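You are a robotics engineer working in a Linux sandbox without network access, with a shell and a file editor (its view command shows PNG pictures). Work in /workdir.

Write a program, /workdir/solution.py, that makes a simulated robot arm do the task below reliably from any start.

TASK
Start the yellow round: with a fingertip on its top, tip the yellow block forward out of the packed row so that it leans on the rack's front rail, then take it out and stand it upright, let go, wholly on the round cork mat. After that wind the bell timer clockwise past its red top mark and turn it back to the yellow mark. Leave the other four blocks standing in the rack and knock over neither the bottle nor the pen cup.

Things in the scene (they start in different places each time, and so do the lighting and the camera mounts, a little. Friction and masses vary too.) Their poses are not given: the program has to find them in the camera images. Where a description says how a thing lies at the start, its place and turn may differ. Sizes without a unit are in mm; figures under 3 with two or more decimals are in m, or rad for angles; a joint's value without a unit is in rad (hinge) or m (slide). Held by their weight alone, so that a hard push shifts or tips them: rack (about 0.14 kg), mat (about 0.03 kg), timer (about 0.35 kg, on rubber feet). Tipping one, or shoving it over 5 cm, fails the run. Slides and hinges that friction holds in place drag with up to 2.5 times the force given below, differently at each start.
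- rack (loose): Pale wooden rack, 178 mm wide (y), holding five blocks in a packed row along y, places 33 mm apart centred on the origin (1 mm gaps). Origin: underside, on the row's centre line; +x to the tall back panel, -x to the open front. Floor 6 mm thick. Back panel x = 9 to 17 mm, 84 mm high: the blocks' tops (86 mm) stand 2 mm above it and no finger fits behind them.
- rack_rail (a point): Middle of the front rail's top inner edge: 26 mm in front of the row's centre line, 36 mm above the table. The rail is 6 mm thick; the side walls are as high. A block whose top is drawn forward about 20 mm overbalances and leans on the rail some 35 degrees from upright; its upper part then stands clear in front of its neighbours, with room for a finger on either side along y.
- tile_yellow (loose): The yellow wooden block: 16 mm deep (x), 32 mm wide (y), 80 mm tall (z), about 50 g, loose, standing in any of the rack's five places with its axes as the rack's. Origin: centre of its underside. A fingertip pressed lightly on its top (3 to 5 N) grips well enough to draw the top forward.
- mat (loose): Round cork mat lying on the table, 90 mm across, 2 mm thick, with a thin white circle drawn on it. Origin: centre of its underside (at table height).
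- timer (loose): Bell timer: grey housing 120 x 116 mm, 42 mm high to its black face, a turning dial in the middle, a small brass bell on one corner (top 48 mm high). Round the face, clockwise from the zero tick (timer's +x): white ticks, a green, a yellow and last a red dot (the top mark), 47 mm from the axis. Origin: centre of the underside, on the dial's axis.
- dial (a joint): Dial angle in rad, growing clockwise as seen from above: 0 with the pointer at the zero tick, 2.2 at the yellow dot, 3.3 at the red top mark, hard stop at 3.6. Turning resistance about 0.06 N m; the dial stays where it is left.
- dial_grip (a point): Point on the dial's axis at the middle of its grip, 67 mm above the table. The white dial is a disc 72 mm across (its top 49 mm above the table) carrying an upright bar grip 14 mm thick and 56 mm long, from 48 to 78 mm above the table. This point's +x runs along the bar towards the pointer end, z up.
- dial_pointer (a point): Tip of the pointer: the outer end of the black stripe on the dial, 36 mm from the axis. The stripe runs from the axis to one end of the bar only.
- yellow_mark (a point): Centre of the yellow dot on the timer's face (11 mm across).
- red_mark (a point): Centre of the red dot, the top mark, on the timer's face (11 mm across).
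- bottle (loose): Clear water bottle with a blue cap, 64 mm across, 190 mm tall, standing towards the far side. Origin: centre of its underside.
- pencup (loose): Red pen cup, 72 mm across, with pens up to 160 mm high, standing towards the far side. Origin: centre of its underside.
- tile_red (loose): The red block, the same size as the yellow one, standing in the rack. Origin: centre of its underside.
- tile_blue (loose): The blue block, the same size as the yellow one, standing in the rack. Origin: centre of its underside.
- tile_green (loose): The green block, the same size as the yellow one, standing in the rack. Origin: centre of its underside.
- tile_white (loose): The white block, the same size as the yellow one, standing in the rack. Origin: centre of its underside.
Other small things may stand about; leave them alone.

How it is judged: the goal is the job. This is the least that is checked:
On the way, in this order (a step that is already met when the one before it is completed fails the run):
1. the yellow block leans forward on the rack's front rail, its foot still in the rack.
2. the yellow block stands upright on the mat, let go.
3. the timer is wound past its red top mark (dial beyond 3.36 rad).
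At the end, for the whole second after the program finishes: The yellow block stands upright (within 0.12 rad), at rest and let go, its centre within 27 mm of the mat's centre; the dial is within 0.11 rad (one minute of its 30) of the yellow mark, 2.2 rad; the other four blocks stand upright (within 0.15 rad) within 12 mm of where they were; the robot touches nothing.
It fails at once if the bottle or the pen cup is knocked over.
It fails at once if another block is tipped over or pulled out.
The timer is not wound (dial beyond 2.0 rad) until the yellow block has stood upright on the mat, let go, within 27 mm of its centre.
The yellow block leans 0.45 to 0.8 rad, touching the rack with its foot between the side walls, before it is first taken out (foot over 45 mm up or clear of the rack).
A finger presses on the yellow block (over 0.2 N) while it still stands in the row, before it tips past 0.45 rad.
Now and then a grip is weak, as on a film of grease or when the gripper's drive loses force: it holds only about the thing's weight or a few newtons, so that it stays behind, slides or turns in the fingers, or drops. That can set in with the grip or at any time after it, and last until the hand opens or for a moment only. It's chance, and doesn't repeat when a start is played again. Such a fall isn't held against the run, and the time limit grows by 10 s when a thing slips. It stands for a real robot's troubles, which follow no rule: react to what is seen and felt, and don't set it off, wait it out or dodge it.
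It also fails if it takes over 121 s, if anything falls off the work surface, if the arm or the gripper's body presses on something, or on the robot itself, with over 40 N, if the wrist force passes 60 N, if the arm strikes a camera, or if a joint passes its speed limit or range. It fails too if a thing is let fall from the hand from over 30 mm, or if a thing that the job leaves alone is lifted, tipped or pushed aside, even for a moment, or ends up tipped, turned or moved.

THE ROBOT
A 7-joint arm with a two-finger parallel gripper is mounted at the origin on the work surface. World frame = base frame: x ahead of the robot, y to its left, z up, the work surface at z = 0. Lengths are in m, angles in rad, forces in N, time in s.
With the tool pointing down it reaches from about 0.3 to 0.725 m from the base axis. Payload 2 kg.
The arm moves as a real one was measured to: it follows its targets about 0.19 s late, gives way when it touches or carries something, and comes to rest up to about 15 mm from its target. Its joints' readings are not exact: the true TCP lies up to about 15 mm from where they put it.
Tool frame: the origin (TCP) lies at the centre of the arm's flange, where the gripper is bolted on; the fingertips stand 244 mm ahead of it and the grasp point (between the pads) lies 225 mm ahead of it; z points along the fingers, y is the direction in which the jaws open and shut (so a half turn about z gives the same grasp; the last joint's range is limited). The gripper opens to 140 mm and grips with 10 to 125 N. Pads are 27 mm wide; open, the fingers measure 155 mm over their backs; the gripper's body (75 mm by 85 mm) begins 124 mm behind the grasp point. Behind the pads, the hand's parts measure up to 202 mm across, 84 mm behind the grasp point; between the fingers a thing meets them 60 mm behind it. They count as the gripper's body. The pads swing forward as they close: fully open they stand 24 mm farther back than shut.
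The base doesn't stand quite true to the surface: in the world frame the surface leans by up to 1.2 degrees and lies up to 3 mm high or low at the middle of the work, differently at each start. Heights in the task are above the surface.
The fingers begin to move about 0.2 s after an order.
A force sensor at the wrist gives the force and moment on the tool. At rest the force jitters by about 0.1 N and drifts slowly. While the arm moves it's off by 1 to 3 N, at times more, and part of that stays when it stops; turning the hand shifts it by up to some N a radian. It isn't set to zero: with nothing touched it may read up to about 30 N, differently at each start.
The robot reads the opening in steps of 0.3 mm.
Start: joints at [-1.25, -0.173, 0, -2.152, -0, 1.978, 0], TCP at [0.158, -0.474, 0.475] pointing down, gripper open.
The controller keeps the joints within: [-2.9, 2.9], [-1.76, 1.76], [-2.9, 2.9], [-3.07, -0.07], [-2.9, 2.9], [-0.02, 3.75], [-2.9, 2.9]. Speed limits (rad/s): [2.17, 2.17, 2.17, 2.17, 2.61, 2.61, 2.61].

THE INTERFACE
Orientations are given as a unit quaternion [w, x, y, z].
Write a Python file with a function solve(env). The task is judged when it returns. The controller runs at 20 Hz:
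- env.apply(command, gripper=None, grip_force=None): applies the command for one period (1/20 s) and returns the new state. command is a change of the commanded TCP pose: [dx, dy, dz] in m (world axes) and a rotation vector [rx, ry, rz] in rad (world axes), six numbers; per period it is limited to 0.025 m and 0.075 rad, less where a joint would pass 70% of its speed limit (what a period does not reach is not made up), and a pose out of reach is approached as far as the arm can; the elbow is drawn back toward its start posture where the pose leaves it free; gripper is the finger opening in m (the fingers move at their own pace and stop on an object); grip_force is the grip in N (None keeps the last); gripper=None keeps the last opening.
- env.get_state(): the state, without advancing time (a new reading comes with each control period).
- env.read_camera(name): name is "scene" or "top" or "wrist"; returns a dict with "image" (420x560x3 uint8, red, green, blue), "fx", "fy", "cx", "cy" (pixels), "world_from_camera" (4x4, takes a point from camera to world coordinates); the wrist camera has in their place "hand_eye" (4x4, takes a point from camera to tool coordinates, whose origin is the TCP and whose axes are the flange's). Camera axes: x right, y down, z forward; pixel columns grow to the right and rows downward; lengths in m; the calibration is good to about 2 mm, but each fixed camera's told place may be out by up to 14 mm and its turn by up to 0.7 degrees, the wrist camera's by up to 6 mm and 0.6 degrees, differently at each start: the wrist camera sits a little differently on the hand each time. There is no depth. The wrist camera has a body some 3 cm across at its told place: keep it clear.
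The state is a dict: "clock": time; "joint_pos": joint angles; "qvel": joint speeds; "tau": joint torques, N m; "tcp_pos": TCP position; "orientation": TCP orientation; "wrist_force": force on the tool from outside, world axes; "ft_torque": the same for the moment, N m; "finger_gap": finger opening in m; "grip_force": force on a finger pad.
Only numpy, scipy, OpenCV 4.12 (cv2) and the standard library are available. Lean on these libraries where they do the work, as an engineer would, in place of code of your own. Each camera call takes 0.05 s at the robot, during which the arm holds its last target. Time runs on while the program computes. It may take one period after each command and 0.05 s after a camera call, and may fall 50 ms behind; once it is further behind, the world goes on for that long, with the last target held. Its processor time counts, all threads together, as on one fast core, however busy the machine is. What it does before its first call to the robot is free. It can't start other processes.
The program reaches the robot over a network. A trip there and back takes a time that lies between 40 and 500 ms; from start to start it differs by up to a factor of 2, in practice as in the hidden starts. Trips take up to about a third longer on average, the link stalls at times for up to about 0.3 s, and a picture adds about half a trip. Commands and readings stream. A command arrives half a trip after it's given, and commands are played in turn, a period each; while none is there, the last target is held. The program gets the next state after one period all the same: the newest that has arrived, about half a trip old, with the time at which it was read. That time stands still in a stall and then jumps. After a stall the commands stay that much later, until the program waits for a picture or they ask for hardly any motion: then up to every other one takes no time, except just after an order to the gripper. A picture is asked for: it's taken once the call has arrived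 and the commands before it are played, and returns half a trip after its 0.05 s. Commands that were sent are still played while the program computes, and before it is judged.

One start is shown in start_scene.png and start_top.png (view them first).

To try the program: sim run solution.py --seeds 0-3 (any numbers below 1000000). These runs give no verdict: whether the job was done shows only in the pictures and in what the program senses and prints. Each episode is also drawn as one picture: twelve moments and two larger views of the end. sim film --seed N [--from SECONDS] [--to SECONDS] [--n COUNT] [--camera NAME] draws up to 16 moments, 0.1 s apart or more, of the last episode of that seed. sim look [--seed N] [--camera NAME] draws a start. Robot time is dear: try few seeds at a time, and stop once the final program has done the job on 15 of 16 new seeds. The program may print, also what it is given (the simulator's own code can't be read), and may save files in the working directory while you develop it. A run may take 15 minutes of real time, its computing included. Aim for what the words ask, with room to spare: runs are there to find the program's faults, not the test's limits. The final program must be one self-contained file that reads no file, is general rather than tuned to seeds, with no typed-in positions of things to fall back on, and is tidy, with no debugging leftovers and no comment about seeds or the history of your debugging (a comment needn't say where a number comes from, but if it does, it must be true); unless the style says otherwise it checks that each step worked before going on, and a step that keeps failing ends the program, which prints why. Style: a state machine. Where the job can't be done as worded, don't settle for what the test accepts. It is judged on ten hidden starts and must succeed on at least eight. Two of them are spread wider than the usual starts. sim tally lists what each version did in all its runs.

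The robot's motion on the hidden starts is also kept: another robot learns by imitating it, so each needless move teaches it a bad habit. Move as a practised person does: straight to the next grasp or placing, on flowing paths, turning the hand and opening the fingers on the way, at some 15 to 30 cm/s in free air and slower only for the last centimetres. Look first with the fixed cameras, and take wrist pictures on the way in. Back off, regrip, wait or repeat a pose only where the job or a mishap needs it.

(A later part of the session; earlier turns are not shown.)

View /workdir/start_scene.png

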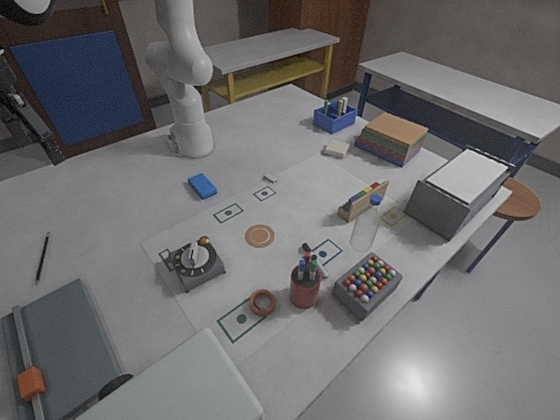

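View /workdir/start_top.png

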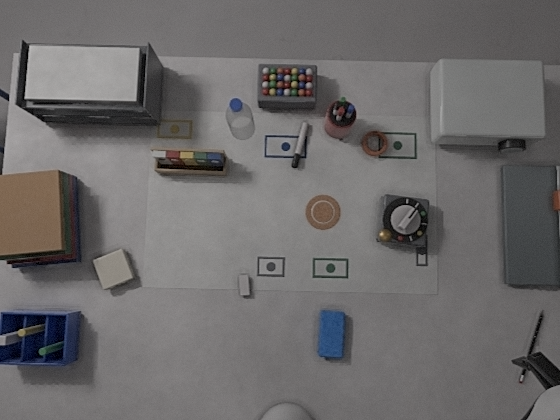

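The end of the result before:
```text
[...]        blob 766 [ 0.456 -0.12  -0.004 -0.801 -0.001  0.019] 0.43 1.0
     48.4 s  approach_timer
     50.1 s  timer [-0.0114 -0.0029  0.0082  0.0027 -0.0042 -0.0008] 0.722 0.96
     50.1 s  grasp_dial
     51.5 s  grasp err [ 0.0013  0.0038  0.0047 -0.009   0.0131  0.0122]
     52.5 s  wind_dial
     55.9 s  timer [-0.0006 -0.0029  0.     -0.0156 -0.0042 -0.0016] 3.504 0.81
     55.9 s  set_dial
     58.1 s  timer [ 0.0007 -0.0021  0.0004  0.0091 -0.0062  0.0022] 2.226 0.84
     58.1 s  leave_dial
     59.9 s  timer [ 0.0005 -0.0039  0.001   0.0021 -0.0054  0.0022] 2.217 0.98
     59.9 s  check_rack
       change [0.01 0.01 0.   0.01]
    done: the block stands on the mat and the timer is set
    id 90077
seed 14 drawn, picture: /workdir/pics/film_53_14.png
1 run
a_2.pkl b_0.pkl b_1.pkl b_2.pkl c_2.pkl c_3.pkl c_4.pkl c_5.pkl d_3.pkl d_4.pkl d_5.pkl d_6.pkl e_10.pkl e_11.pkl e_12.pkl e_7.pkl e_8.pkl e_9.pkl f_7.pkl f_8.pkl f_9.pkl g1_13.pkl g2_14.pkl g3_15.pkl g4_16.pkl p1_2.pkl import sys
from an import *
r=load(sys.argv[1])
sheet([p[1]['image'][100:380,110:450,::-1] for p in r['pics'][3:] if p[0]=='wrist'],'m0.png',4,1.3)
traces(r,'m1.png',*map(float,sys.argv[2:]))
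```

```bash
cd /workdir && cat t10.py; cat t9.py; grep -n "held\|mat " log_g3.txt
```

```text
from an import *
from scipy.optimize import least_squares
def prep(n):
    r=load(n);L=r['log'][:len(r['notes'])];s0=r['pics'][0][2];m=S.JointModel(s0['joint_pos'])
    T=S.frame(s0['tcp_pos'],Rot.from_quat(s0['orientation'],scalar_first=True).as_matrix());Q=[];J=[];C=[];M=[];ok=[]
    for c,_,s in L:
        T=S.frame(T[:3,3]+c[:3],Rot.from_rotvec(c[3:]).as_matrix()@T[:3,:3]);m.advance(T,s['joint_pos'])
        Q.append(m.angles);j=m.jacobian.copy();j[:3]+=np.cross(j[3:].T,T[:3,2]*.244).T;J.append(j);C.append(T@np.linalg.inv(S.FLANGE))
        M.append(S.frame(s['tcp_pos'],Rot.from_quat(s['orientation'],scalar_first=True).as_matrix())@np.linalg.inv(S.FLANGE))
    D=r['notes'][-1][2];idx=np.maximum(np.arange(len(L))-D,0)
    for p in r['pics']: idx[p[3]:]=np.maximum(idx[p[3]:],p[3]-1)
    E=np.array([S.twist_between(C[i],M[k]) for k,i in enumerate(idx)])*S.WEIGHTS;Q=np.array(Q);dQ=np.diff(Q,axis=0,prepend=Q[:1])
    gf=np.array([l[2]['grip_force'] for l in L]);gap=np.array([l[2]['finger_gap'] for l in L]);F=np.array([l[2]['wrist_force'][2] for l in L])
    contact=((gf>.1)&(abs(gap-.032)>.003))|(F-np.median(F)>2.5);contact=np.convolve(contact,np.ones(9),'same')>0
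    ok=~contact&(abs(dQ[idx]).max(1)<.02)
    return dQ,np.array(J)[idx]*S.WEIGHTS[:,None],E,idx,ok,np.array([l[2]['clock'] for l in L])
def pred(d,x):
    dQ,J,E,idx,ok,t=d;z=np.zeros(7);Z=np.zeros_like(dQ)
    for k in range(len(dQ)): z=np.minimum(np.maximum(z+dQ[k],-x[:7]),x[:7]);Z[k]=z
    return -np.einsum('kij,kj->ki',J,(Z+x[7:14]*dQ)[idx])
x0=np.r_[.005,.005,.005,.012,.02,.025,.02,np.zeros(7)];ser=[]
for n in('f_7','f_8','f_9','e_10','e_11','e_12','d_4','d_5'):
    d=prep(n);x=least_squares(lambda x:np.r_[(pred(d,x)-d[2])[d[4]].ravel()*1e3,(x-x0)/np.r_[[.002]*7,[.3]*7]],x0,x_scale=np.r_[[.005]*7,[1]*7],max_nfev=8,loss='soft_l1',diff_step=None).x
    rms=lambda e:(np.sqrt((e[d[4]]**2).mean(0))*1e3).round(1)
    print(n,x[:7].round(3),x[7:].round(1),rms(d[2]),rms(pred(d,x)-d[2]))
    if n in('f_7','e_12'):
        for a in range(3): ser.append((n,d[5],np.clip(np.c_[d[2][:,a],pred(d,x)[:,a]]*1e3,-15,15)*d[4][:,None]))
plot(ser,'m1.png',H=200)
from t6 import *
import time
def box(T): return np.concatenate([S.carried(T,S.polyline(S.CORNERS[e],.003)) for e in S.EDGES])
ims=[]
for n,rack,slot,dz in RUNS:
    r=load(n);V=views(r);t=time.process_time()
    x,a=S.measure_rack(V[3],rack*[1,1,1,1,0,0],.003);Y=S.Yellow(V[3],S.placed(x),slot)
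    print(n,'zerr',round(rack[2]+dz-x[2],4),x,round(a,2),vars(Y),time.process_time()-t);x[2]=rack[2]+dz;t=time.process_time()
    x2,a=S.measure_rack(V[4],x,.015,slot);B,lean,q=S.measure_in_slot(V[4],Y,S.placed(x2),slot)
    print('  ',x2-x,round(a,2),S.pose_of(np.linalg.inv(S.placed(x2))@B),round(q,2),time.process_time()-t)
    ims.append(overlay(V[4],[box(B)],(220,180,350,300),3))
    if n=='c_4':continue
    ks=[k for k,v in enumerate(V) if abs(v.gap-.032)<.003]
    if n=='c_5':
        x2,a=S.measure_rack(V[6],x,.015,slot);B,lean,q=S.measure_in_slot(V[6],Y,S.placed(x2),slot);print('  ',x2-x,a,lean,q)
    st=[l[2] for l in r['log'] if l[2]['grip_force']>20][1]
    H=S.frame(st['tcp_pos'],Rot.from_quat(st['orientation'],scalar_first=True).as_matrix())@np.linalg.inv(S.FLANGE)
    held=S.placed(S.pose_of(np.linalg.inv(H)@B)*[1,0,1,0,0,1])
    for k in ks:
        m0=(V[ks[0]].hand@held)[:3,3]*[1,1,0];mat,a=S.measure_mat(V[k],m0)
        h2,q=S.measure_in_hand(V[k],Y.evidence(V[k],mat),V[k].hand,held);print('   held',S.pose_of(held),S.pose_of(h2)-S.pose_of(held),round(q,2),mat,round(a,2))
        if k in ks[:2]:ims.append(overlay(V[k],[box(V[k].hand@h2)],(220,180,350,300),3))
    for k in range(ks[-1]+1,ks[-1]+(4 if n=='c_5' else 3 if n=='c_3' else 2)):
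        t=time.process_time();B=S.measure_loose(V[k],Y.evidence(V[k]),mat+[0,0,.001],.18);print('     ',time.process_time()-t)
        ims.append(overlay(V[k],[box(B)] if B is not None else [],(220,140,350,260),3))
sheet(ims,'m0.png',5,1.25)
15:     16.6 s  mat [-0.0029  0.0002 -0.0015] 0.89
16:     16.6 s  held [ 0.002  0.    -0.056  0.     0.     0.048] [ 0.015 -0.001  0.002 -0.    -0.     0.19 ] 0.68 [ 0.58  0.04  0.09 -0.19  0.   -0.05]
19:     17.7 s  mat [-0.0019 -0.0029 -0.006 ] 0.96
20:     17.7 s  held [ 0.018 -0.001 -0.054 -0.    -0.     0.237] [ 0. -0.  0.  0.  0.  0.] 0.74 [ 0.57  0.04  0.09 -0.19  0.   -0.24]
36:    done: the block stands on the mat and the timer is set
```

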